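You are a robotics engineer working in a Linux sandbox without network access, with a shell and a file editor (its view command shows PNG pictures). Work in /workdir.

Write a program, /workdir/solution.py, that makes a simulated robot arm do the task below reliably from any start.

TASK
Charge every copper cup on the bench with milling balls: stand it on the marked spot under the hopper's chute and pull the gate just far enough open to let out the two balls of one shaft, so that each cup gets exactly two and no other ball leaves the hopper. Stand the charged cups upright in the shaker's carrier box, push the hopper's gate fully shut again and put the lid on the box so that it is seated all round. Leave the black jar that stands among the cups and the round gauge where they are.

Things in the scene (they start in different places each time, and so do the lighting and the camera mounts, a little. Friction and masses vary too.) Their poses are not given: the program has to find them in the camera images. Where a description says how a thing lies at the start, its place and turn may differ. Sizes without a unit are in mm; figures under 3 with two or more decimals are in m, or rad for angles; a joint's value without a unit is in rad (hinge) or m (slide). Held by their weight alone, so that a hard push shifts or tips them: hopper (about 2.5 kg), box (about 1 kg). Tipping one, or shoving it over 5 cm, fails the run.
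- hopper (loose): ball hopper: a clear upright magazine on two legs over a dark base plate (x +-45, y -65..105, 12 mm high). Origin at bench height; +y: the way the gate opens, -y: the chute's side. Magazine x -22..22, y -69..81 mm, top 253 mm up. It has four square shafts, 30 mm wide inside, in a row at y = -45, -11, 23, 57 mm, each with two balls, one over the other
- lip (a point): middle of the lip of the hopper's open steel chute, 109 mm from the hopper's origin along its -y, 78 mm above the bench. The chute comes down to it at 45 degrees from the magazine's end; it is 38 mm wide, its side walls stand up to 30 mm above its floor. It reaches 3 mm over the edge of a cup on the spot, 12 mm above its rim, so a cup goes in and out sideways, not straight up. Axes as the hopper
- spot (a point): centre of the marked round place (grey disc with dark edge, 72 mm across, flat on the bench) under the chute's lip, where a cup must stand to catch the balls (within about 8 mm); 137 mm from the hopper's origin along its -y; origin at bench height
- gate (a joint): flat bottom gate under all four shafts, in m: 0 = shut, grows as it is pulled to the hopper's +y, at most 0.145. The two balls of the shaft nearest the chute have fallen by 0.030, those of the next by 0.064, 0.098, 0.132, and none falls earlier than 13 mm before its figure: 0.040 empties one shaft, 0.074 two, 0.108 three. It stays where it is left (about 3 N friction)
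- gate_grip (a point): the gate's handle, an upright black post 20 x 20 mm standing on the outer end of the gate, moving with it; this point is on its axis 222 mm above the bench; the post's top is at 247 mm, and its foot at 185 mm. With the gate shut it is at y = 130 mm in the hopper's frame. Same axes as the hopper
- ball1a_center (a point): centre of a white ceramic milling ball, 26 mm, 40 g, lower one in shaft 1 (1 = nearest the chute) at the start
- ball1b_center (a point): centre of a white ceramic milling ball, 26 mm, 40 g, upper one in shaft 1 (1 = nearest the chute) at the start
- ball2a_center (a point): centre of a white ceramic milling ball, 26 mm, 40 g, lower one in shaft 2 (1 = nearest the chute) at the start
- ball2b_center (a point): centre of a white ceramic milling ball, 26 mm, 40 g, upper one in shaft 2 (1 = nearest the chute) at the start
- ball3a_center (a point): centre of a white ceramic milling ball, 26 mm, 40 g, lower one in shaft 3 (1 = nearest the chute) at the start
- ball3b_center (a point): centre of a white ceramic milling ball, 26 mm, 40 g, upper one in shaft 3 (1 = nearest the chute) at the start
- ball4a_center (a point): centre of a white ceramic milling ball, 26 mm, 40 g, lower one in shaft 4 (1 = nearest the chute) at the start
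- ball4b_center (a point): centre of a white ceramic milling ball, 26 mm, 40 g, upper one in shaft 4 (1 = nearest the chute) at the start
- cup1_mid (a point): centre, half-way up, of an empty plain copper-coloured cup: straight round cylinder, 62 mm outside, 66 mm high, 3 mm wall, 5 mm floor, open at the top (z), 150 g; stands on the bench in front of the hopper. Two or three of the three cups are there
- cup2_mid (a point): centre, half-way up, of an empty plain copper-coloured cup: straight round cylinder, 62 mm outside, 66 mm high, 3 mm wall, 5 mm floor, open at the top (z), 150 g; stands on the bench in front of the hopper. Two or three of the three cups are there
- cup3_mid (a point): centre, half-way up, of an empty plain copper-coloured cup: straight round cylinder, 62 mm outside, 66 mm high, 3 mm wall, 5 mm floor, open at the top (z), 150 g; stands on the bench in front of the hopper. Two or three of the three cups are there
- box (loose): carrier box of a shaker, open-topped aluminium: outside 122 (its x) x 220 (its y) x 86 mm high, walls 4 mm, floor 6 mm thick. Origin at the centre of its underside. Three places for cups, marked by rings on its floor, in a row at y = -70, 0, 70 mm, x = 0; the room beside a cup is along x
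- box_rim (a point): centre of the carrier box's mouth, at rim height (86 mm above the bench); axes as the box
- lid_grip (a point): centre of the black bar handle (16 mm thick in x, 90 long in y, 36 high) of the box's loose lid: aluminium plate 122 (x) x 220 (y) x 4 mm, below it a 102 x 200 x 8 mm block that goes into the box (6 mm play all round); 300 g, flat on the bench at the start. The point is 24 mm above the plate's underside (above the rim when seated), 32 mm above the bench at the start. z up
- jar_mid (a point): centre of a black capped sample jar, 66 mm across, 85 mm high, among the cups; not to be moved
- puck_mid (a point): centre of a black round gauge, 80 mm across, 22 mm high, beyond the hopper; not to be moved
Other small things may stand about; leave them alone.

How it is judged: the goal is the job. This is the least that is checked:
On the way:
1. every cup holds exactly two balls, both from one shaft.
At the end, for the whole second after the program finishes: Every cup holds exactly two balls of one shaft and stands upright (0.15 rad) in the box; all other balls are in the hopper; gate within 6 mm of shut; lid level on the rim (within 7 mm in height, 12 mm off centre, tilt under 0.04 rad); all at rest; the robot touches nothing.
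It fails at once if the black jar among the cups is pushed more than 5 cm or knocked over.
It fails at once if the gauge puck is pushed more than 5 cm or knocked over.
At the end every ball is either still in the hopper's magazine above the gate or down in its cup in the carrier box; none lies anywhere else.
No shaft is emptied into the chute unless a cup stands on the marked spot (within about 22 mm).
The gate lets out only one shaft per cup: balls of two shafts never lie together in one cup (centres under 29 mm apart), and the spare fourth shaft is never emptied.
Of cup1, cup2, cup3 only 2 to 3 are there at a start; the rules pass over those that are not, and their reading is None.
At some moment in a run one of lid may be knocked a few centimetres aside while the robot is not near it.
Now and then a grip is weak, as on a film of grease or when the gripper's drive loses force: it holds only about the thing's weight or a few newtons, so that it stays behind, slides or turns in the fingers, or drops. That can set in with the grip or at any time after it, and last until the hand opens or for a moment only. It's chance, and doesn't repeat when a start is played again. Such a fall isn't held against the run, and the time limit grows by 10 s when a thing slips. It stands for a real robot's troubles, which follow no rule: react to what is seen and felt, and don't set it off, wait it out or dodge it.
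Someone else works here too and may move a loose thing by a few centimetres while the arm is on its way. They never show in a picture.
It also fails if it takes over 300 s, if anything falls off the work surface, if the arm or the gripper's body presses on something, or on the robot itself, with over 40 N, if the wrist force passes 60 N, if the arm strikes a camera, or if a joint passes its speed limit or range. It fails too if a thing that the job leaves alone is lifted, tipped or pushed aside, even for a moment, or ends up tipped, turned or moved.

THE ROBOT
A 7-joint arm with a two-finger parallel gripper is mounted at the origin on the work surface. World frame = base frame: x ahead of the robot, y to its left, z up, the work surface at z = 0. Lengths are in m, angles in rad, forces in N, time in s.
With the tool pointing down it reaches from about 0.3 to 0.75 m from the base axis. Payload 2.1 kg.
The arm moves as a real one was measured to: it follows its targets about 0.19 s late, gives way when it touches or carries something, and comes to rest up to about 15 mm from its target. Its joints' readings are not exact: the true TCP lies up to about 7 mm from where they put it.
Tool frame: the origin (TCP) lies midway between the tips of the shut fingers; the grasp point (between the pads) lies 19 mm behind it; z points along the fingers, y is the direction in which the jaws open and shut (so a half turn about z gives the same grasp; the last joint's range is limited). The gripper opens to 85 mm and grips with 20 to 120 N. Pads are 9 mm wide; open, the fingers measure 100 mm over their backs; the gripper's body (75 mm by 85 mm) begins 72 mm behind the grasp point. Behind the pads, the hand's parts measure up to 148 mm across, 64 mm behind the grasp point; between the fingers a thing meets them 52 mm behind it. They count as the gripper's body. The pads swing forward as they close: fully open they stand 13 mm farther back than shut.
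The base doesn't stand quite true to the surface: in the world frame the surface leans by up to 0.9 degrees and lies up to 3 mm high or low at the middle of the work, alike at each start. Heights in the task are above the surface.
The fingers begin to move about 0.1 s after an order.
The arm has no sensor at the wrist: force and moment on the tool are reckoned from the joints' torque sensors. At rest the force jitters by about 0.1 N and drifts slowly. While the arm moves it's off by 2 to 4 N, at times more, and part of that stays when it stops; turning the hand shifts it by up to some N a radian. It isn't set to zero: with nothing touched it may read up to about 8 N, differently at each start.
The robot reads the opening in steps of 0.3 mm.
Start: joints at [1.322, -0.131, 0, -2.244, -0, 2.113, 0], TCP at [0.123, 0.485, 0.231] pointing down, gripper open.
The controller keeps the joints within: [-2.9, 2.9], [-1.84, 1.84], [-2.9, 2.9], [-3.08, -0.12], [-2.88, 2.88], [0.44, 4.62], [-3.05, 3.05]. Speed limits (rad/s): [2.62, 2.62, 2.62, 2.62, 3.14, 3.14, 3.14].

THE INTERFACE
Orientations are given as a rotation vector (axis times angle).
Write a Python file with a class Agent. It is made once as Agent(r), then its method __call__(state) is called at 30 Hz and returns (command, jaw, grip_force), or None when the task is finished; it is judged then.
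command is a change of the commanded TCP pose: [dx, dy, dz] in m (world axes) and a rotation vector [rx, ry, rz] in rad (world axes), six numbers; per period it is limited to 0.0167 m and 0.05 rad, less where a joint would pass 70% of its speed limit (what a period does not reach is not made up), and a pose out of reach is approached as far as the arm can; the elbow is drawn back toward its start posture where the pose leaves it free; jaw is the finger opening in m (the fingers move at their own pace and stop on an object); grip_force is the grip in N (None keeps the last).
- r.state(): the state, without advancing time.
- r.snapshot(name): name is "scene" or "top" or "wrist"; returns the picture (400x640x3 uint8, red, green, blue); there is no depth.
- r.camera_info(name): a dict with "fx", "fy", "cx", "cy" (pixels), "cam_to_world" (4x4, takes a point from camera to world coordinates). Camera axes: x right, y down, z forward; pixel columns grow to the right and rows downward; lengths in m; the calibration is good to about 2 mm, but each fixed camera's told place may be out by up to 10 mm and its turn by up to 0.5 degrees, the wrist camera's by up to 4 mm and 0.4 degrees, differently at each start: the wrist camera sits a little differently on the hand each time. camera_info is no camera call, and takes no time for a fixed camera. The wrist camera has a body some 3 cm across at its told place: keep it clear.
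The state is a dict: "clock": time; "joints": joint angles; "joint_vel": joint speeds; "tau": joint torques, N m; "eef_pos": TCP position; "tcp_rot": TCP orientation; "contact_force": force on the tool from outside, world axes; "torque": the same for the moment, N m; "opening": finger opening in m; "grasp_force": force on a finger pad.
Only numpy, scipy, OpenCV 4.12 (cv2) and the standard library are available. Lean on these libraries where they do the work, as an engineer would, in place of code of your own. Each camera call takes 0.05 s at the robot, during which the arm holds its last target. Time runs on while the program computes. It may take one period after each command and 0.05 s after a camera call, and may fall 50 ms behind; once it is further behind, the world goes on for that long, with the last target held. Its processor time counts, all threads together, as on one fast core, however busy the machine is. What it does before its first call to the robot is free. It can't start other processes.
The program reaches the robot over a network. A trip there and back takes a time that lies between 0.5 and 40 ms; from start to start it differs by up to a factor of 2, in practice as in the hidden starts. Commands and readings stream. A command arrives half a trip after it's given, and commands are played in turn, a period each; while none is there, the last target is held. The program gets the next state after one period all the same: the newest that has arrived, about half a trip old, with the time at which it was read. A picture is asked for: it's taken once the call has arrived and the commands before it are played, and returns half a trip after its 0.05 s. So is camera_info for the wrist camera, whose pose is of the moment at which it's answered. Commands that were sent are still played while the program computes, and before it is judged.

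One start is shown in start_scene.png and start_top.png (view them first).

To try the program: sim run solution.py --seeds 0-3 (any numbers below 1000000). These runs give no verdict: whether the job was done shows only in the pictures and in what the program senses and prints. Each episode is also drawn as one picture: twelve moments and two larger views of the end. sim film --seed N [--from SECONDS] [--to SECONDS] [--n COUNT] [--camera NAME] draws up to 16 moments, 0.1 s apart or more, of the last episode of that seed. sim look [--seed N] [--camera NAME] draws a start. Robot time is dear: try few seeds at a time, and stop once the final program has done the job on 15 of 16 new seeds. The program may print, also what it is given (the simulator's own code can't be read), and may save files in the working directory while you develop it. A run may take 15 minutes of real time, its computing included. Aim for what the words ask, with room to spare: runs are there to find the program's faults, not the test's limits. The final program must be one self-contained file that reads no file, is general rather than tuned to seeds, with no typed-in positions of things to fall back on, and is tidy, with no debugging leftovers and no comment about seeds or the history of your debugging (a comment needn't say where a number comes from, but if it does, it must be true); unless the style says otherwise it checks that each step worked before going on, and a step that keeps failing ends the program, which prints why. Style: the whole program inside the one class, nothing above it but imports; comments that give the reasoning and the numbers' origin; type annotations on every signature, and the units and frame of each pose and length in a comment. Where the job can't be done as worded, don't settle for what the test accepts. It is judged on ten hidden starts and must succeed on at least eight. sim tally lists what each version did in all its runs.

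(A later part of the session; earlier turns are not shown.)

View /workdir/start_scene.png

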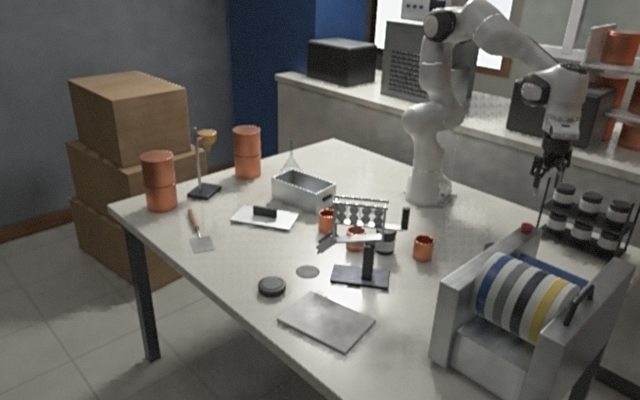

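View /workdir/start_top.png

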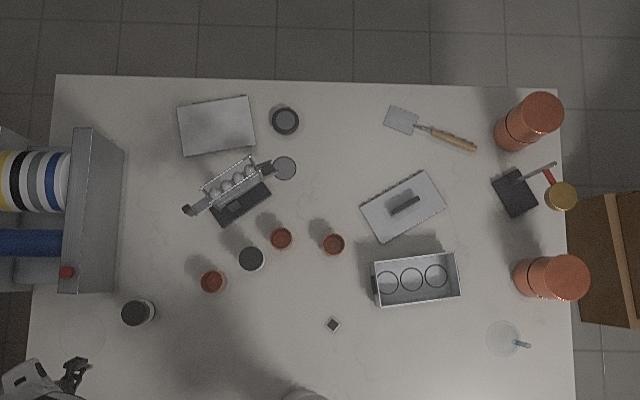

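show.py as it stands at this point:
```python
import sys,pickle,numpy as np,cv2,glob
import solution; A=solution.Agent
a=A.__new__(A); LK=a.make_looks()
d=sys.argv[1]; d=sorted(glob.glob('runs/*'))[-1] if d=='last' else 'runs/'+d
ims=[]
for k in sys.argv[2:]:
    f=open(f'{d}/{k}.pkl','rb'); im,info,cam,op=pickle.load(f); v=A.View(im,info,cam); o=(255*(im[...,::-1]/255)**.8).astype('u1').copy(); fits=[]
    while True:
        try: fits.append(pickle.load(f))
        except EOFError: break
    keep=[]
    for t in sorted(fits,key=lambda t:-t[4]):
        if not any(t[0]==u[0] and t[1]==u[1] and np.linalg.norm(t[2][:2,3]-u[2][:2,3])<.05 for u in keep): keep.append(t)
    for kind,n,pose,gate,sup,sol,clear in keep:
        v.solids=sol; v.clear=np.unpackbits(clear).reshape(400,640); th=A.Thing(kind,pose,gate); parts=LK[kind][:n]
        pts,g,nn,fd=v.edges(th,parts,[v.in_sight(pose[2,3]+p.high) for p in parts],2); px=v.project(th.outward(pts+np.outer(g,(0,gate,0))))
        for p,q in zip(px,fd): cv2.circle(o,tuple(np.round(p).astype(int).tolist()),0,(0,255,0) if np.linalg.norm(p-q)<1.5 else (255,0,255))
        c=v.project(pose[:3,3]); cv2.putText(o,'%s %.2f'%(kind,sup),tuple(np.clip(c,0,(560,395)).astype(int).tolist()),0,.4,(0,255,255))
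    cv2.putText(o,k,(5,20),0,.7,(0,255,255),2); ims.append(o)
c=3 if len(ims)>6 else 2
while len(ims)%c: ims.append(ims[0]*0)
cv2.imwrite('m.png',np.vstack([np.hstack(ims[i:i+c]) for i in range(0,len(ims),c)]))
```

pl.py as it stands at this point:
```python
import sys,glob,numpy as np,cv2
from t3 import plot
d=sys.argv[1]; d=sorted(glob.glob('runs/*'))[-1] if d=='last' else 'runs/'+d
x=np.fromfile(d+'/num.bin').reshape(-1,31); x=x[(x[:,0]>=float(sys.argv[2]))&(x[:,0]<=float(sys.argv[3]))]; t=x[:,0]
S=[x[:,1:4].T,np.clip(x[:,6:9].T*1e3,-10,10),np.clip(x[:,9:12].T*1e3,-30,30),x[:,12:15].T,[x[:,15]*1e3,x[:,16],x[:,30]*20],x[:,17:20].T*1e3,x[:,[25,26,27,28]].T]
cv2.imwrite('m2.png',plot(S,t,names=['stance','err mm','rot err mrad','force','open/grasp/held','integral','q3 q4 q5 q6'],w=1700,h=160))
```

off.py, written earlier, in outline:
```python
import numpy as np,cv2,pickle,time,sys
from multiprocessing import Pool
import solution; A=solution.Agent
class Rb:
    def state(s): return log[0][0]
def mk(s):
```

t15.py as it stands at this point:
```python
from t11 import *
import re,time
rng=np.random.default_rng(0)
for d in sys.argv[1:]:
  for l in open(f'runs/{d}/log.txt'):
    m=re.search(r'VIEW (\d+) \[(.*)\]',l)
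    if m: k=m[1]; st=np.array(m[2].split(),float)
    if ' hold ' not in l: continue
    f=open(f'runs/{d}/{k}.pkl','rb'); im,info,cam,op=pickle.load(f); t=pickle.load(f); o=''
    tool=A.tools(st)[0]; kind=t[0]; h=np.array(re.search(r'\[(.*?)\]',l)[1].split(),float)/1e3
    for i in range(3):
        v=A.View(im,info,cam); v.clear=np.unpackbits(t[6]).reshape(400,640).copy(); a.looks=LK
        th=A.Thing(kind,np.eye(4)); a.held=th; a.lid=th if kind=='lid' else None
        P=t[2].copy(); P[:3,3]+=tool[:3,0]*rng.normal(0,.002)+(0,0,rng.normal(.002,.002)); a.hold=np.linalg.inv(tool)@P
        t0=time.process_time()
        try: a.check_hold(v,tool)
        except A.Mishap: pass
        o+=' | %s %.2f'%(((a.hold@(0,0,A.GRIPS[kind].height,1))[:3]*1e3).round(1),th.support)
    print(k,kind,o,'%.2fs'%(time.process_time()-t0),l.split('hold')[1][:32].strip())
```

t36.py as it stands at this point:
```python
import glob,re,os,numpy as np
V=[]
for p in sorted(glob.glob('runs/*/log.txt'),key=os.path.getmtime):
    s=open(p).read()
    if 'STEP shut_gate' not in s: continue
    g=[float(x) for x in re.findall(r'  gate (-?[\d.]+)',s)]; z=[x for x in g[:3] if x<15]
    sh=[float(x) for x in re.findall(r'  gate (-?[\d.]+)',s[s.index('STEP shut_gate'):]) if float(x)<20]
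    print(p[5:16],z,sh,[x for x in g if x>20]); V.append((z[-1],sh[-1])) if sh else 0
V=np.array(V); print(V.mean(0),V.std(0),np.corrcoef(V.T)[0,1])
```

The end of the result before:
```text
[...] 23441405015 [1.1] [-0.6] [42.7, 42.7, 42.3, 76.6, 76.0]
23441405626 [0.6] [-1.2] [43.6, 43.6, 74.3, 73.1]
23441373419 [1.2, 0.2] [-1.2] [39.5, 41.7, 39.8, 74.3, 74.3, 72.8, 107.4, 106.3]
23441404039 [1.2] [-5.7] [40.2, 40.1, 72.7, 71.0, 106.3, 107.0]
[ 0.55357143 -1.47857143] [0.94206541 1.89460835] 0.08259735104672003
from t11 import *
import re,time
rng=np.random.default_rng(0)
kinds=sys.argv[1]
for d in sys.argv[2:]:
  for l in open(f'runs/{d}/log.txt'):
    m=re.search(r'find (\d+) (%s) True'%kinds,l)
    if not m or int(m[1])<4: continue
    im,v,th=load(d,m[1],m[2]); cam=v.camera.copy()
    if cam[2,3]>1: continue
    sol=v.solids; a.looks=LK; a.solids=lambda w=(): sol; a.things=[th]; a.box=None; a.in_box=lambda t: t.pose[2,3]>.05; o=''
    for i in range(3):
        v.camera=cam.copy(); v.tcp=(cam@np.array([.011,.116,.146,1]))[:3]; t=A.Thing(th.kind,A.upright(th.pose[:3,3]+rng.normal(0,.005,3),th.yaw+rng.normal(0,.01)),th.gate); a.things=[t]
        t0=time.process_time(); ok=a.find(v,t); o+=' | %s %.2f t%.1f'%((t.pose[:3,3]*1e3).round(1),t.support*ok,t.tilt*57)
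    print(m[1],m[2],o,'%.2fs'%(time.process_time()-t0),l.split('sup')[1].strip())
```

```bash
cd /workdir && cat t11.py; for r in 23397159607 23441404039 227665652 227665553; do grep -B2 "  gate" runs/$r*/log.txt | grep -v "^--" | grep -v VIEW | cut -c1-125 | tail -12; echo; done
```

```text
import sys,pickle,numpy as np,cv2,glob
import solution; A=solution.Agent
np.set_printoptions(precision=2,suppress=True,linewidth=200)
a=A.__new__(A); a.hopper=None; LK=a.make_looks()
def load(d,k,kind):
    f=open(f'runs/{d}/{k}.pkl','rb'); im,info,cam,op=pickle.load(f); v=A.View(im,info,cam); fits=[]
    while True:
        try: fits.append(pickle.load(f))
        except EOFError: break
    t=max([t for t in fits if t[0]==kind and t[1]==len(LK[kind])],key=lambda t:t[4]); v.solids=t[5]; v.clear=np.unpackbits(t[6]).reshape(400,640)
    return im,v,A.Thing(kind,t[2],t[3])
def over(im,v,th,parts,box,s=3):
    o=cv2.resize((255*(im[...,::-1]/255)**.8).astype('u1'),None,fx=s,fy=s,interpolation=cv2.INTER_CUBIC)
    pts,g,nn,fd=v.edges(th,parts,[v.in_sight(th.pose[2,3]+p.high) for p in parts],2); px=v.project(th.outward(pts+np.outer(g,(0,th.gate,0))))
    for p,q in zip(px,fd): cv2.circle(o,tuple(np.round((p+.5)*s-.5).astype(int).tolist()),1,(0,255,0) if np.linalg.norm(p-q)<1.5 else (255,0,255),-1)
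    return o[box[1]*s:box[3]*s,box[0]*s:box[2]*s]
if __name__=='__main__':
  o=[]
  for k,kind,b in ((18,'box',(200,0,500,250)),(31,'box',(200,100,500,350)),(32,'box',(200,100,500,350)),(34,'hopper',(50,60,350,310))):
    im,v,th=load('226432711',k,kind); o.append(over(im,v,th,LK[kind],b))
    f=v.fit(th,LK[kind],(.01,.01,.02,.05,.05,.03,.01),(7,5,3,2)); print(k,th.pose[:3,3]*1e3,f.pose[:3,3]*1e3,f.pose[:2,2]*57,f.support,f.gate)
  cv2.imwrite('m.png',np.vstack([np.hstack(o[:2]),np.hstack(o[2:])]))
  rec,log=pickle.load(open('data/q.pkl','rb')); im=[r for r in rec if r[0]=='wrist'][2][1].astype('f4').mean(2)
  for x in (10,60,120,400,440,500,560,630):
    c=im[270:300,x-5:x+5].mean(1); g=np.abs(np.gradient(c)); i=g.argmax(); print(x,270+(g[i-2:i+3]*np.arange(i-2,i+3)).sum()/g[i-2:i+3].sum() if 2<i<27 else None)
87.0   find 35 hopper True [628.9  99.5   3.2] d [-1.7 -1.  -1.6] yaw -7.5 g 74.1 sup 0.80 tilt 0.007
87.0   gate 74.0 [0.0, 0.0, 0.0, 0.0, 0.71, 0.71, 0.68, 0.02, 0.2, 0.01, 0.0]
135.0   find 52 hopper True [631.  103.9   4.6] d [-4.4 -2.8  7. ] yaw -7.6 g 72.0 sup 0.94 tilt 0.011
135.0   gate 72.0 [0.0, 0.0, 0.0, 0.0, 0.81, 0.89, 0.83, 0.0, 0.04, 0.03, 0.04]
140.3   find 54 hopper True [627.4 104.1   7.6] d [-3.3  0.2  2.9] yaw -7.5 g 107.8 sup 0.91 tilt 0.014
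140.3   gate 107.8 [0.0, 0.0, 0.02, 0.0, 0.8, 0.82, 0.07, 0.02, 0.02, 0.05, 0.05]
161.6   find 62 hopper True [627.9 105.9   4.8] d [ 0.6  1.7 -3. ] yaw -7.9 g 106.5 sup 0.94 tilt 0.015
161.6   gate 106.4 [0.0, 0.0, 0.02, 0.0, 0.95, 0.95, 0.07, 0.0, 0.04, 0.05, 0.0]
168.3   find 63 hopper True [627.6  91.8   2.4] d [ -0.  -14.1  -2.4] yaw -7.5 g -4.0 sup 0.53 tilt 0.013
168.3   gate 8.3 [0.0, 0.02, 0.0, 0.0, 0.02, 0.0, 0.0, 0.78, 0.78, 0.0, 0.0]
172.6   find 64 hopper True [626.3  84.2   2.5] d [-1.3 -7.6  0. ] yaw -7.6 g -2.4 sup 0.88 tilt 0.014
172.6   gate -2.2 [0.04, 0.07, 0.04, 0.02, 0.79, 0.82, 0.82, 0.0, 0.0, 0.0, 0.0]

73.1   find 28 hopper True [591.  141.1   7.2] d [-3.6 -7.4  8.3] yaw -8.6 g 40.2 sup 0.82 tilt 0.011
73.1   gate 40.1 [0.0, 0.0, 0.0, 0.0, 0.68, 0.68, 0.5, 0.08, 0.05, 0.05, 0.04]
77.8   find 30 hopper True [589.2 143.1   7.5] d [-1.7  2.   0.2] yaw -8.7 g 72.7 sup 0.75 tilt 0.011
77.8   gate 72.7 [0.03, 0.15, 0.15, 0.03, 0.78, 0.78, 0.5, 0.0, 0.01, 0.01, 0.0]
129.0   find 52 hopper True [590.2 146.3   9. ] d [-5.3 -4.4 12.1] yaw -8.8 g 71.0 sup 0.86 tilt 0.015
129.0   gate 71.0 [0.0, 0.0, 0.04, 0.0, 0.75, 0.77, 0.25, 0.06, 0.05, 0.0, 0.0]
133.8   find 54 hopper True [590.9 149.8   4.3] d [ 0.9  3.5 -4.8] yaw -8.7 g 106.5 sup 0.87 tilt 0.009
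133.8   gate 106.3 [0.0, 0.0, 0.05, 0.02, 0.07, 0.91, 0.84, 0.0, 0.1, 0.05, 0.0]
156.8   find 63 hopper True [591.1 148.8   5.5] d [-3.9 -1.7  6.2] yaw -9.0 g 106.7 sup 0.94 tilt 0.013
156.8   gate 107.0 [0.0, 0.0, 0.0, 0.02, 0.09, 0.81, 0.83, 0.0, 0.0, 0.0, 0.0]
163.5   find 64 hopper True [588.  148.3   6.5] d [-3.1 -0.5  0.9] yaw -8.2 g -5.5 sup 0.43 tilt 0.011
163.5   gate -5.7 [0.02, 0.0, 0.0, 0.0, 0.74, 0.77, 0.76, 0.02, 0.05, 0.05, 0.0]

82.6   find 33 hopper True [457.9  54.6   3.9] d [ 0.4 -7.3  5.1] yaw 9.9 g 43.7 sup 0.91 tilt 0.008
82.6   gate 43.8 [0.0, 0.0, 0.0, 0.0, 0.65, 0.77, 0.7, 0.0, 0.0, 0.0, 0.0]
87.5   find 35 hopper True [461.2  53.5   4.2] d [ 3.4 -1.   0.2] yaw 11.2 g 75.3 sup 0.79 tilt 0.006
87.5   gate 75.3 [0.0, 0.0, 0.05, 0.0, 0.64, 0.69, 0.61, 0.0, 0.0, 0.0, 0.0]
128.2   find 49 hopper True [458.3  55.8   1.1] d [-0.2 -5.6  1.2] yaw 10.1 g 74.6 sup 0.84 tilt 0.003
128.2   gate 74.7 [0.0, 0.0, 0.05, 0.0, 0.68, 0.71, 0.61, 0.0, 0.0, 0.0, 0.0]
133.4   find 51 hopper True [456.5  53.2   3.5] d [-1.8 -2.6  2.4] yaw 10.1 g 110.1 sup 0.75 tilt 0.002
133.4   gate 110.0 [0.0, 0.0, 0.05, 0.0, 0.68, 0.68, 0.05, 0.0, 0.0, 0.01, 0.0]
156.1   find 59 hopper True [456.4  53.9   8.5] d [-5.3 -5.9  7.7] yaw 10.2 g 108.9 sup 0.77 tilt 0.010
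156.1   gate 108.9 [0.0, 0.0, 0.0, 0.03, 0.48, 0.78, 0.63, 0.0, 0.0, 0.0, 0.0]
162.8   find 60 hopper True [451.   53.5  15.4] d [-5.3 -0.4  6.8] yaw 10.2 g -6.2 sup 0.82 tilt 0.018
162.8   gate -6.3 [0.0, 0.0, 0.0, 0.03, 0.7, 0.7, 0.05, 0.03, 0.0, 0.0, 0.0]

25.0   find 11 hopper True [526.7  94.2   9.4] d [-1.2 -7.4  8.3] yaw 7.9 g 0.6 sup 0.78 tilt 0.008
25.0   gate 0.6 [0.0, 0.08, 0.16, 0.0, 0.03, 0.61, 0.6, 0.02, 0.11, 0.05, 0.05]
30.5   find 13 hopper True [527.5  91.3   5.6] d [ 1.  -2.8 -3.9] yaw 7.9 g 42.7 sup 0.84 tilt 0.004
30.5   gate 42.8 [0.0, 0.0, 0.18, 0.16, 0.56, 0.56, 0.37, 0.1, 0.01, 0.01, 0.0]
78.1   find 27 hopper True [525.1 101.4   9.8] d [-1.5  2.4  9.9] yaw 8.2 g 34.2 sup 0.69 tilt 0.009
78.1   gate 34.3 [0.0, 0.0, 0.16, 0.02, 0.82, 0.9, 0.93, 0.0, 0.01, 0.01, 0.0]
83.0   find 29 hopper True [523.7  99.3  11.3] d [-1.3 -2.1  1.4] yaw 8.2 g 76.2 sup 0.89 tilt 0.016
83.0   gate 76.2 [0.0, 0.0, 0.11, 0.03, 0.05, 0.95, 0.95, 0.03, 0.0, 0.0, 0.0]
104.3   find 37 hopper True [527.1  94.4   7.9] d [ 3.4 -4.8 -3.4] yaw 8.3 g 81.3 sup 0.98 tilt 0.011
104.3   gate 81.3 [0.0, 0.0, 0.05, 0.03, 0.95, 0.97, 0.94, 0.0, 0.05, 0.0, 0.0]
110.3   find 38 hopper True [527.1  89.6   5.9] d [ 0.  -4.8 -1.9] yaw 8.6 g 0.1 sup 0.95 tilt 0.008
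110.3   gate 0.1 [0.0, 0.11, 0.16, 0.0, 0.89, 0.89, 0.89, 0.0, 0.0, 0.01, 0.0]
```

```bash
cd /workdir && grep "hopper\|close" runs/23397159607/log.txt | cut -c1-120 | grep -v closed | awk 'NR<14 || /^1[56]/ || /^17/'; python3 show.py 23397159607 62 63 64 54; cp m.png m2.png; python3 show.py 23441404039 63 64;  python3 - <<'E'
import cv2,numpy as np
cv2.imwrite('/workdir/m.png',np.vstack([cv2.imread('/workdir/m2.png'),cv2.imread('/workdir/m.png')]))
E
python3 pl.py 23397159607 162 173
```

View /workdir/m.png

View /workdir/m2.png

```text
4.7   find 3 hopper True [632.7  95.    1.7] d [ -1.3 -13.    1.7] yaw -6.8 g -1.1 sup 0.91 tilt 0.008
4.7   find 3 hopper True [632.3  95.6   2.1] d [ 4.1 -5.5  2.1] yaw -6.8 g -1.6 sup 0.90 tilt 0.007
12.2 close [ 0.64  -0.142  0.02   1.523  0.   ] [-1.1  1.2  1.1]
24.0 close [ 0.458  0.05   0.03   1.451 -0.26 ] [-0.  -0.8  0.6]
27.8   find 14 hopper True [637.2 104.8   1.4] d [ 4.8  9.2 -0.7] yaw -6.3 g -1.6 sup 1.00 tilt 0.011
33.6   find 15 hopper True [635.1 106.6  -2.4] d [-2.   1.8 -3.8] yaw -6.4 g -1.6 sup 1.00 tilt 0.004
37.9   find 17 hopper True [632.  101.9   3.8] d [-3.1 -4.7  6.2] yaw -7.1 g -0.0 sup 0.83 tilt 0.012
39.5 close [ 0.648  0.231  0.22  -0.123  0.   ] [-0.5 -0.7 -0.1]
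42.7   find 19 hopper True [629.6 100.6   5.3] d [-2.3 -1.3  1.5] yaw -7.2 g 40.8 sup 0.85 tilt 0.008
46.9   find 21 hopper False [629.5 100.6   5.4] d [0. 0. 0.] yaw -7.2 g 40.7 [0.1, 0.11]
48.7 close [ 0.622 -0.036  0.03  -1.697  0.26 ] [ 0.4 -0.1  1.4]
66.9 close [ 0.485  0.253  0.032  1.445 -0.26 ] [-1.4  0.1 -0.6]
72.0   find 30 hopper True [635.9 105.9   0.2] d [ 6.4  5.2 -5.1] yaw -6.0 g 40.7 sup 1.00 tilt 0.009
161.6   find 62 hopper True [627.9 105.9   4.8] d [ 0.6  1.7 -3. ] yaw -7.9 g 106.5 sup 0.94 tilt 0.015
163.5 close [ 0.663  0.34   0.221 -0.138 -0.2  ] [ 0.5  1.3 -0.2]
168.3   find 63 hopper True [627.6  91.8   2.4] d [ -0.  -14.1  -2.4] yaw -7.5 g -4.0 sup 0.53 tilt 0.013
170.0 close [ 0.649  0.228  0.219 -0.131 -0.2  ] [-1.   0.  -0.3]
172.6   find 64 hopper True [626.3  84.2   2.5] d [-1.3 -7.6  0. ] yaw -7.6 g -2.4 sup 0.88 tilt 0.014
177.4 close [ 0.675 -0.195  0.02   0.716  0.   ] [-1.3 -0.3  1.1]
```

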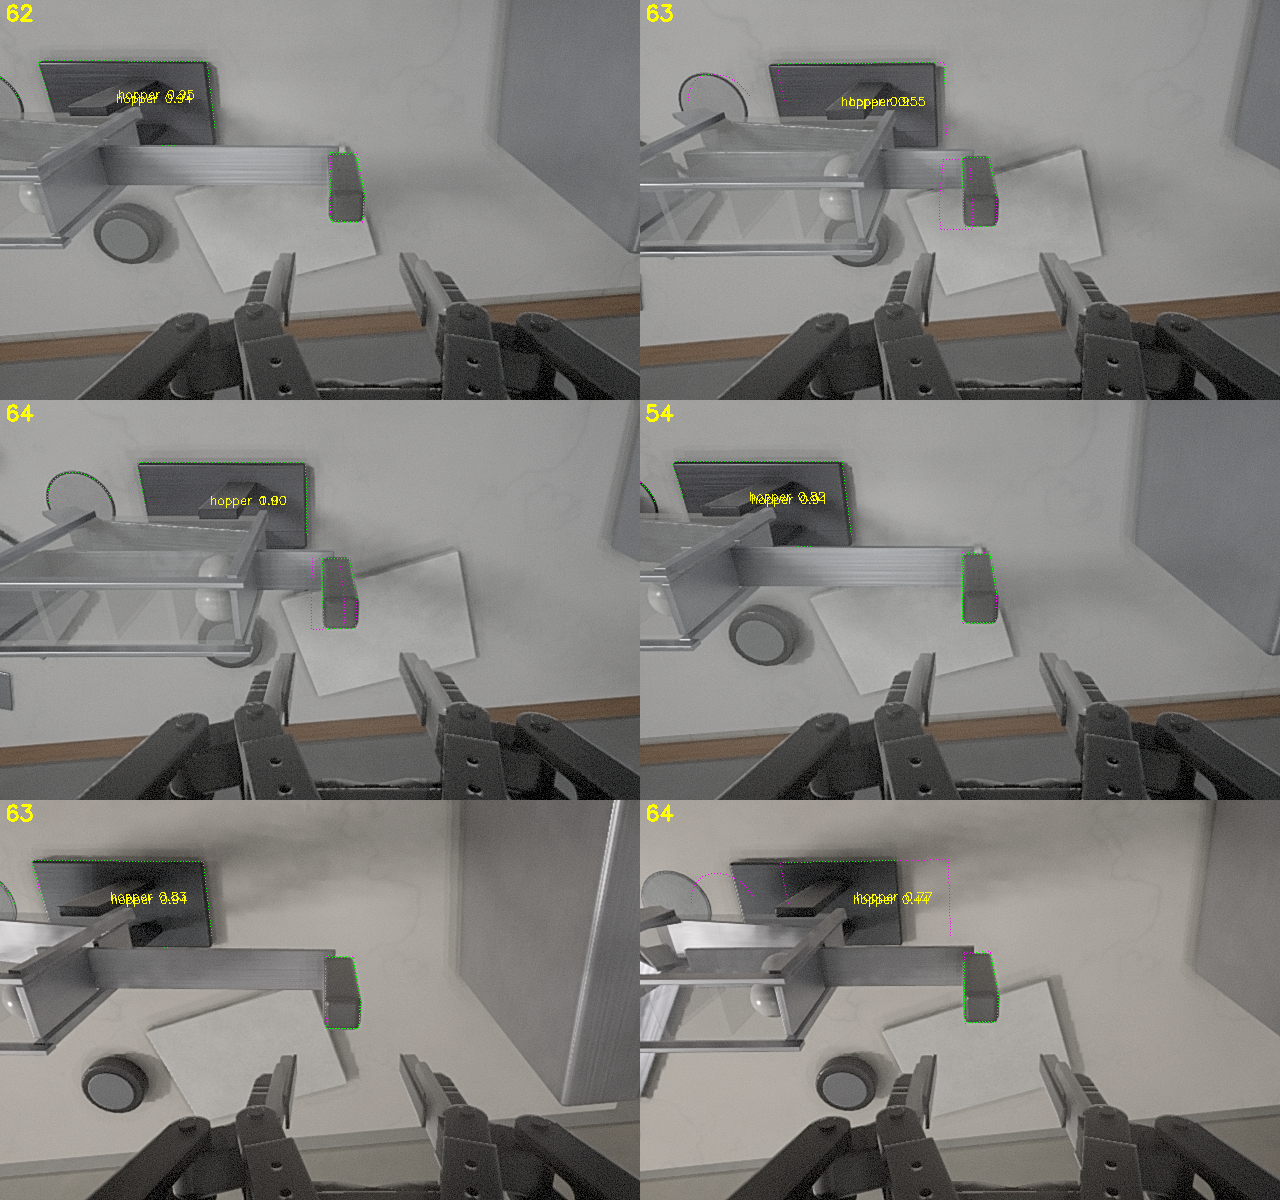

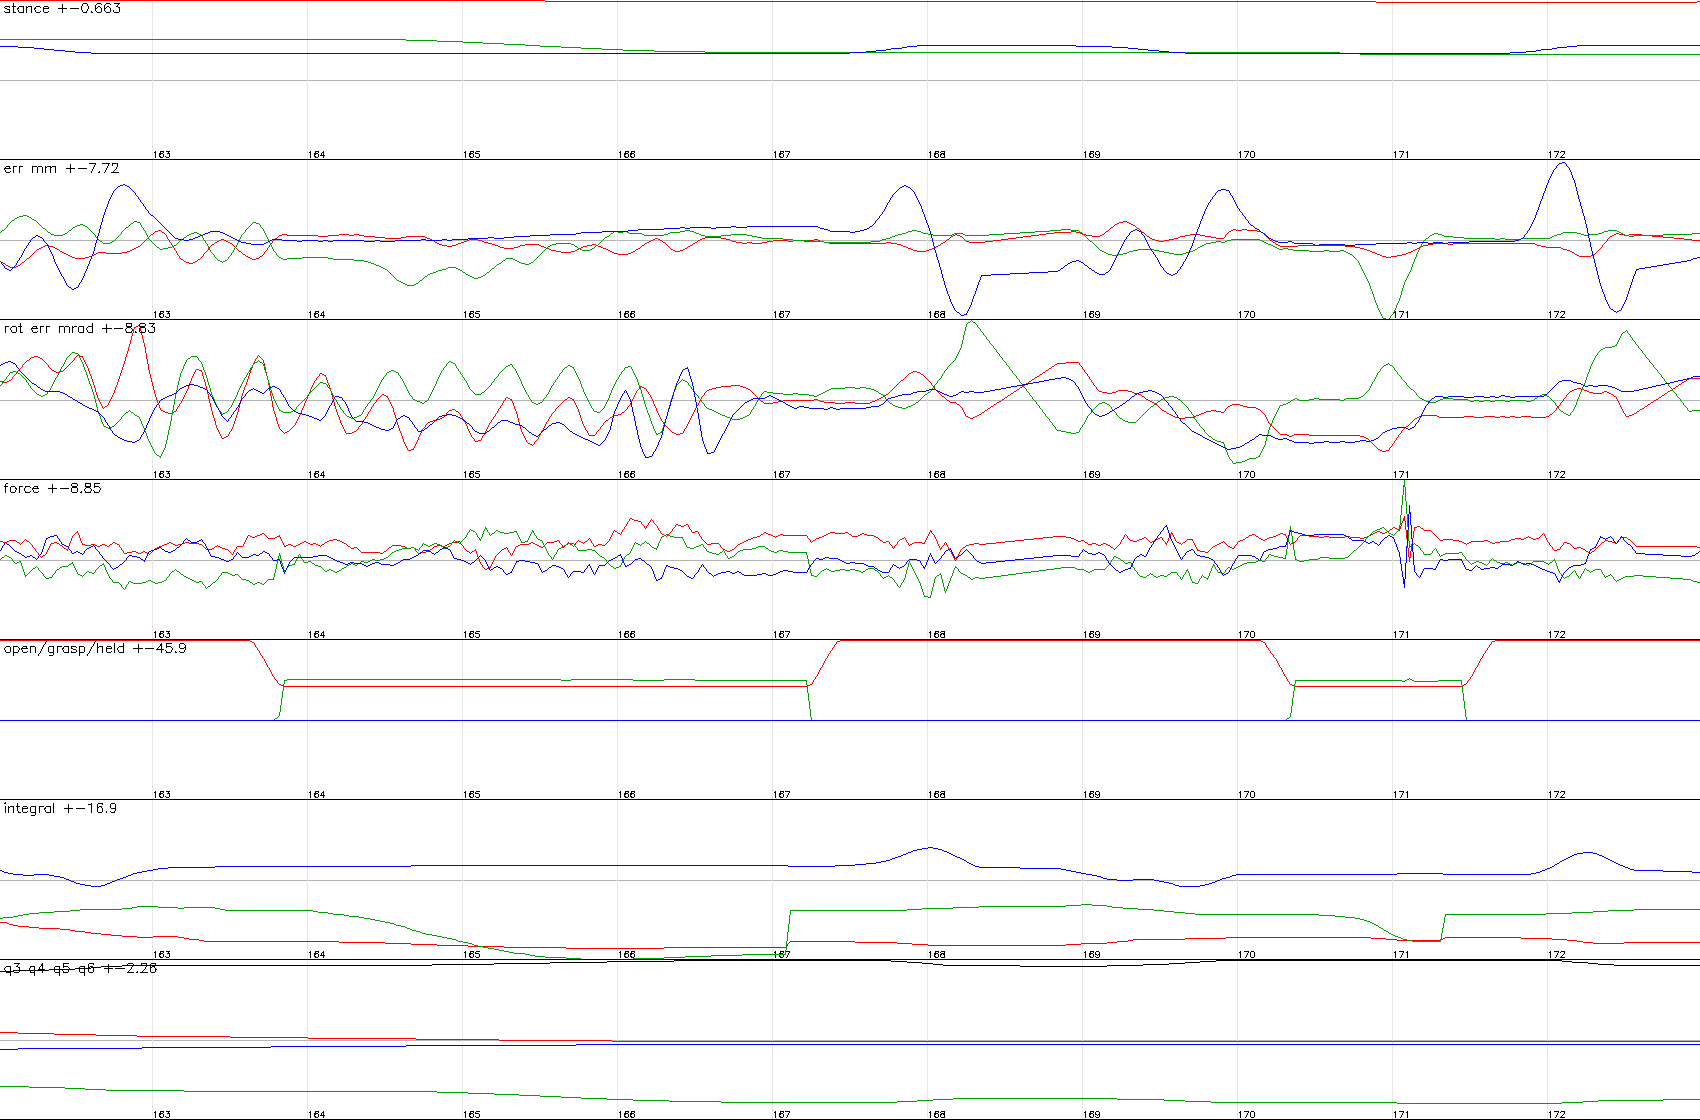

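```bash
cd /workdir && python3 pl.py 23441404039 157 164; sim film --seed 111 --from 158.5 --to 163 --n 16 --camera wrist; sed -n '/STEP shut_gate/,/STEP cover/p' runs/23441404039/log.txt; cat pl.py; ls -t pics | head -1
```

View /workdir/m2.png

View /workdir/pics/part_9_111.png

```text
picture: /workdir/pics/part_9_111.png
151.0 STEP shut_gate
156.8 VIEW 63 [ 0.634  0.384  0.284 -0.15  -0.2  ]
156.8   find 63 hopper True [591.1 148.8   5.5] d [-3.9 -1.7  6.2] yaw -9.0 g 106.7 sup 0.94 tilt 0.013
156.8   gate 107.0 [0.0, 0.0, 0.0, 0.02, 0.09, 0.81, 0.83, 0.0, 0.0, 0.0, 0.0]
158.7 close [ 0.631  0.382  0.222 -0.157 -0.2  ] [ 1.1 -1.  -0.8]
159.2 closed 0.019110000000000002 22.821206152439117
163.5 VIEW 64 [ 0.614  0.272  0.29  -0.157 -0.2  ]
163.5   find 64 hopper True [588.  148.3   6.5] d [-3.1 -0.5  0.9] yaw -8.2 g -5.5 sup 0.43 tilt 0.011
163.5   gate -5.7 [0.02, 0.0, 0.0, 0.0, 0.74, 0.77, 0.76, 0.02, 0.05, 0.05, 0.0]
163.5 VIEW 65 [ 0.614  0.272  0.29  -0.157 -0.2  ]
163.5   find 65 lid True [ 691.  -194.     0.5] d [ 0.2 -0.3 -0. ] yaw 49.6 g 0.0 sup 0.91 tilt 0.000
163.5 STEP cover
import sys,glob,numpy as np,cv2
from t3 import plot
d=sys.argv[1]; d=sorted(glob.glob('runs/*'))[-1] if d=='last' else 'runs/'+d
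x=np.fromfile(d+'/num.bin').reshape(-1,31); x=x[(x[:,0]>=float(sys.argv[2]))&(x[:,0]<=float(sys.argv[3]))]; t=x[:,0]
S=[x[:,1:4].T,np.clip(x[:,6:9].T*1e3,-10,10),np.clip(x[:,9:12].T*1e3,-30,30),x[:,12:15].T,[x[:,15]*1e3,x[:,16],x[:,30]*20],x[:,17:20].T*1e3,x[:,[25,26,27,28]].T]
cv2.imwrite('m2.png',plot(S,t,names=['stance','err mm','rot err mrad','force','open/grasp/held','integral','q3 q4 q5 q6'],w=1700,h=160))
part_9_111.png
```

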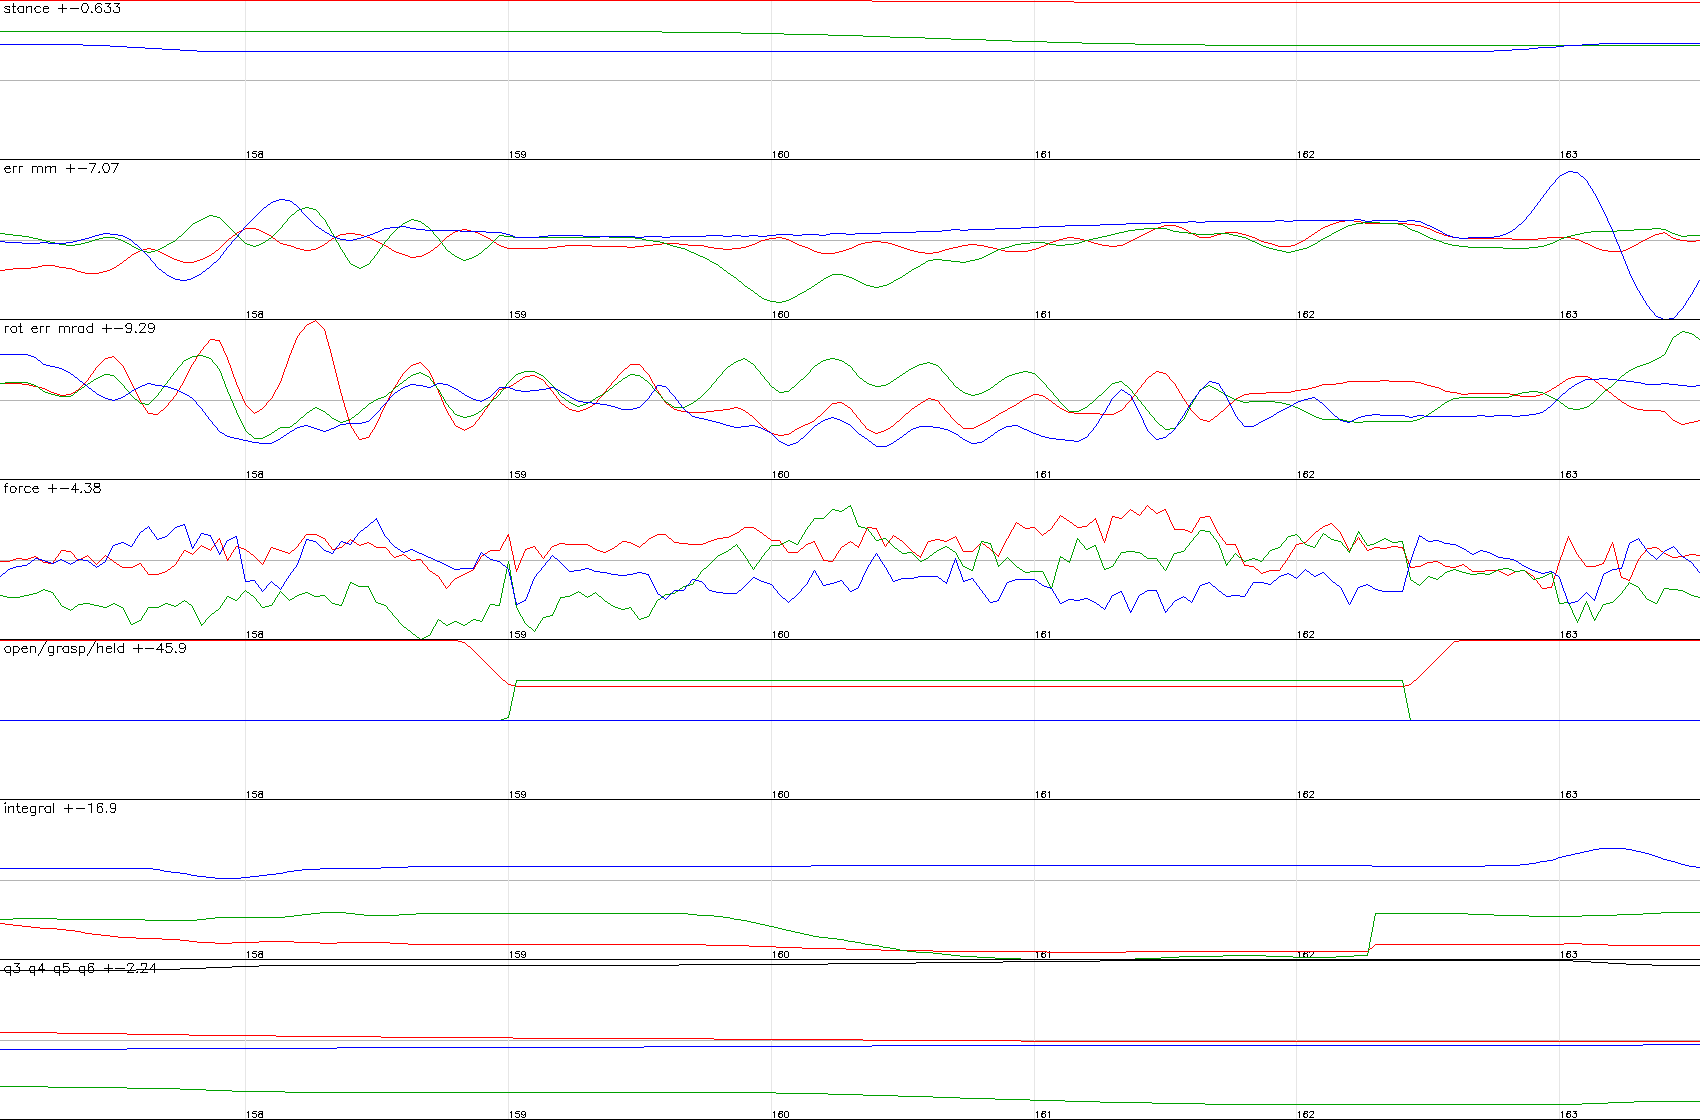

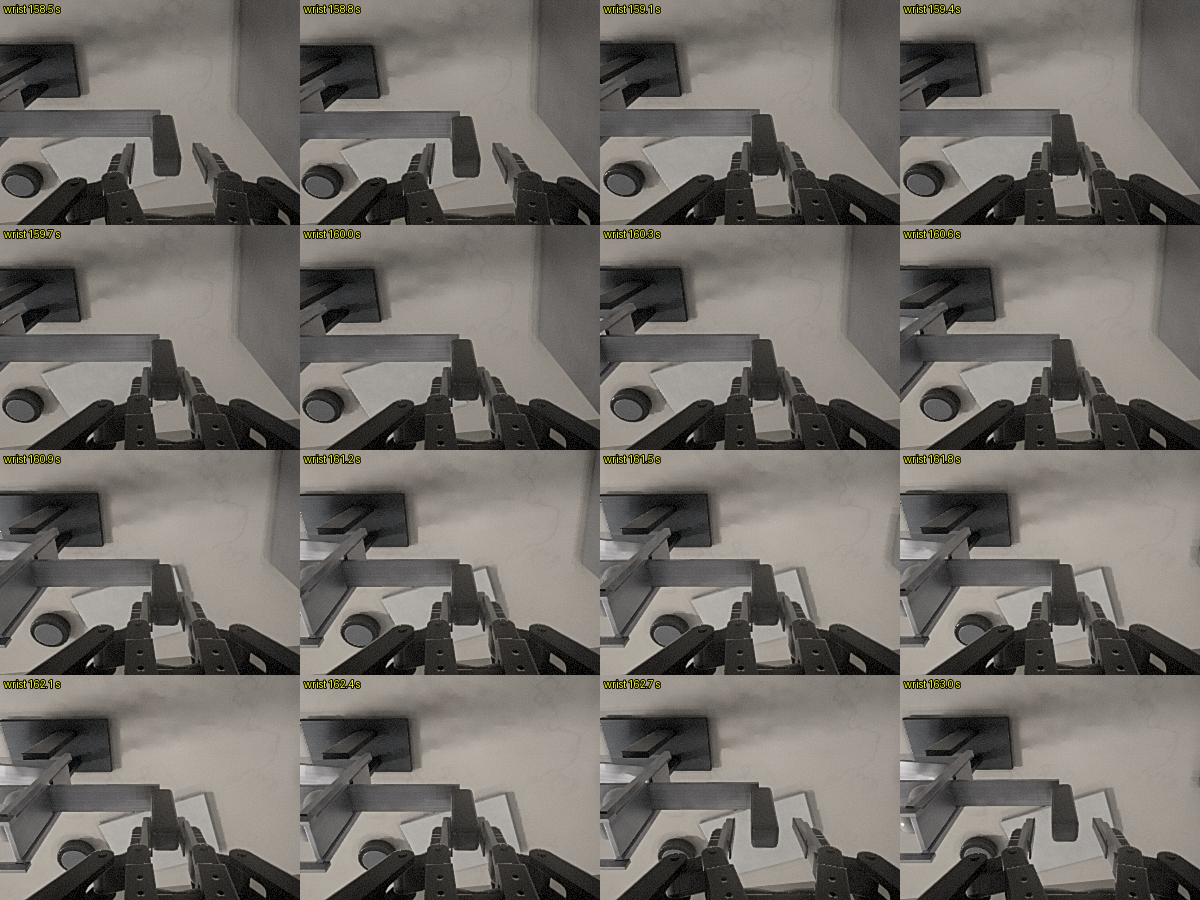

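```bash
cd /workdir && cat > t37.py <<'E'
from off import *
import glob,os,re
from scipy.ndimage import uniform_filter1d as uf
def job(d):
    s=open(d+'/log.txt').read()
    if 'STEP cover' not in s: return
    a=A(Rb()); o=d[5:]+' '
    tops=[]
    for k in sorted(int(os.path.basename(f)[:-4]) for f in glob.glob(d+'/*.pkl')):
        im,info,cam,op=pickle.load(open(f'{d}/{k}.pkl','rb'))
        if cam[2,3]>1: tops.append((k,im,info))
    def V(t): return a.View(t[1],t[2],np.linalg.inv(a.BENCH)@t[2]['cam_to_world'])
    a.take_stock(V(tops[0])); h=a.hopper; a.things=[a.things[0],h]; a.box=A.Thing('box',A.upright((5,5,0))); a.find(V(tops[0]),h,.01,.05); p0=h.pose.copy()
    ks=int(re.findall(r'VIEW (\d+)',s[:s.index('STEP shut_gate')])[-1]); ke=int(re.findall(r'VIEW (\d+)',s[:s.rindex('STEP cover')])[-1])
    a.looks['hopper']=a.looks['hopper'][1:]
    for k in (ks,ke):
        t=[t for t in tops if t[0]<=k][-1]; h.pose=p0.copy(); h.support=0; h.gate=.1*(k==ks); a.find(V(t),h,.07,.1,0); r=np.linalg.inv(p0)@h.pose; o+=' d[%3.0f %3.0f] %4.1fdeg s%.2f |'%(r[0,3]*1e3,r[1,3]*1e3,r[1,0]*57,h.support)
    N=np.fromfile(d+'/num.bin').reshape(-1,31)
    t0=float(re.search(r'([\d.]+) closed',s[s.index('STEP shut_gate'):])[1]); x=N[(N[:,0]>t0)&(N[:,0]<t0+2.3)]; e=x[:,6:12]-uf(x[:,6:12],11,axis=0); y=x[0,4]
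    F=x[:,12:15]-N[(N[:,0]>t0-1.2)&(N[:,0]<t0-.6),12:15].mean(0); R=A.upright((0,0,0),y)[:3,:3]
    return o+' r%.2f lean %.1f osc %s F %s'%(np.hypot(*x[0,1:3]),x[0,5],(e.std(0)*1e3).round(1),(F@R)[20:].mean(0).round(1))
if __name__=='__main__':
    for o in Pool(4).map(job,[os.path.dirname(p) for p in sorted(glob.glob('runs/*/log.txt'),key=os.path.getmtime)]):
        if o: print(o)
E
OMP_NUM_THREADS=1 python3 t37.py
```

```text
226877811  d[  0   2] -0.5deg s0.94 | d[  0  -1] -0.1deg s0.63 | r0.70 lean 0.0 osc [0.1 0.4 0.  1.5 0.9 0.6] F [-0.2  4.   0.9]
226877588  d[  0  -0]  0.2deg s0.88 | d[ -1  -3]  0.1deg s0.96 | r0.62 lean 0.0 osc [0.2 0.3 0.  1.  0.8 0.6] F [ 0.6  3.7 -1. ]
226877879  d[ -0   1]  0.9deg s0.85 | d[ -1  -5]  0.5deg s0.90 | r0.60 lean 0.0 osc [0.1 0.2 0.  0.7 0.4 0.2] F [0.2 3.3 0.4]
227665553  d[ -0   1]  0.1deg s0.89 | d[ -1  -2]  0.5deg s0.61 | r0.58 lean 0.0 osc [0.1 0.2 0.  0.3 0.5 0.6] F [-0.8  4.5 -0.6]
227665651  d[ -0   5] -0.2deg s0.88 | d[ -3  -2]  0.0deg s0.82 | r0.78 lean -0.4 osc [0.1 0.3 0.  1.  0.9 0.5] F [ 0.9  3.8 -1.5]
227665652  d[ -0   2] -0.0deg s0.92 | d[ -2  -5] -0.2deg s0.89 | r0.50 lean 0.0 osc [0.1 0.2 0.  0.2 0.2 0.2] F [ 0.3  3.1 -1.5]
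228187181  d[  0   3] -0.2deg s0.89 | d[ -1  -1] -0.1deg s0.63 | r0.70 lean 0.0 osc [0.1 0.4 0.  1.3 0.9 0.8] F [0.5 4.5 0.4]
228675729  d[ -0   1]  0.1deg s0.89 | d[ -1  -2]  0.2deg s0.86 | r0.58 lean 0.0 osc [0.1 0.4 0.  0.6 0.3 0.6] F [ 0.6  4.6 -1.5]
228675732  d[ -1   0] -0.1deg s0.91 | d[ -2  -3] -0.2deg s0.93 | r0.54 lean 0.0 osc [0.1 0.2 0.  0.2 0.3 0.2] F [ 0.5  2.8 -0.9]
228676975  d[ -0   2]  0.0deg s0.82 | d[ -1  -5]  0.4deg s0.92 | r0.64 lean 0.0 osc [0.2 0.3 0.  1.1 0.8 0.6] F [-0.2  4.2  0.4]
229356537  d[  1   6] -0.3deg s1.00 | d[  1  -4]  0.1deg s0.89 | r0.71 lean 0.0 osc [0.2 0.4 0.  1.2 0.8 0.7] F [-0.8  4.   0.2]
229356595  d[ -0   3]  0.2deg s0.85 | d[ -1  -1]  0.1deg s0.87 | r0.59 lean 0.0 osc [0.1 0.3 0.  0.9 0.4 0.5] F [0.2 4.  0.2]
229356593  d[ -1   3] -0.1deg s0.88 | d[ -2  -7]  0.1deg s0.86 | r0.60 lean 0.0 osc [0.2 0.3 0.  0.9 1.1 1.1] F [ 0.4  3.7 -1.2]
23075632416  d[ -1   1]  0.2deg s0.91 | d[ -2  -4]  0.1deg s0.91 | r0.75 lean -0.2 osc [0.3 0.4 0.  1.1 1.3 1.2] F [-0.1  3.6 -1.3]
23075633336  d[ -0   3]  0.1deg s0.90 | d[ -1  -2]  0.3deg s0.86 | r0.56 lean 0.0 osc [0.1 0.3 0.  0.2 0.3 0.3] F [ 0.1  3.9 -0.3]
23133783410  d[ -0  -0]  0.2deg s0.95 | d[ -1  -2]  0.3deg s0.95 | r0.57 lean 0.0 osc [0.1 0.3 0.  0.2 0.3 0.5] F [ 1.3  3.8 -1.1]
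23133759506  d[ -0  -1]  0.4deg s0.65 | d[  1  -8]  0.4deg s0.63 | r0.56 lean 0.0 osc [0.1 0.2 0.  0.1 0.3 0.2] F [-0.6  3.3  1. ]
23323289486  d[ -0   0]  0.3deg s0.91 | d[ -1  -4]  0.5deg s0.84 | r0.70 lean 0.0 osc [0.1 0.4 0.  1.1 0.8 0.7] F [ 0.3  2.2 -0.1]
23323319634  d[ -0   3] -0.2deg s0.89 | d[ -1  -3]  0.3deg s0.94 | r0.68 lean 0.0 osc [0.1 0.4 0.  1.5 0.8 0.7] F [-0.4  4.2 -0.8]
23323304627  d[ -0   3] -0.6deg s0.95 | d[ -3 -21] -0.6deg s0.59 | r0.75 lean -0.2 osc [0.3 0.4 0.  1.7 1.6 1.3] F [ 0.8  2.4 -1.8]
23397173799  d[ -0  -1]  0.2deg s0.96 | d[ -1  -7]  0.6deg s0.96 | r0.59 lean 0.0 osc [0.1 0.2 0.  0.7 0.6 0.3] F [0.6 3.7 0.2]
23397159607  d[  0   3] -0.7deg s0.95 | d[ -3 -20] -0.7deg s0.87 | r0.75 lean -0.2 osc [0.2 0.4 0.  1.5 1.5 1.2] F [-0.   4.  -1.5]
23441405015  d[  0  -1] -0.1deg s1.00 | d[ -1  -4]  0.2deg s1.00 | r0.57 lean 0.0 osc [0.2 0.3 0.  0.2 0.2 0.2] F [0.1 3.8 1.3]
23441405626  d[ -0   2]  0.1deg s0.94 | d[ -1  -3]  0.3deg s1.00 | r0.60 lean 0.0 osc [0.1 0.3 0.  0.9 1.  0.9] F [ 0.   5.1 -1.3]
23441373419  d[ -0   0]  0.2deg s0.87 | d[ -3  -6]  0.2deg s0.74 | r0.64 lean 0.0 osc [0.1 0.5 0.  1.5 0.8 0.6] F [ 0.5  3.7 -0.1]
23441404039  d[  1   8]  0.2deg s0.88 | d[ -4 -50] -0.2deg s0.71 | r0.74 lean -0.2 osc [0.3 0.4 0.  1.2 1.3 1.2] F [ 0.2  2.7 -1.8]
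```

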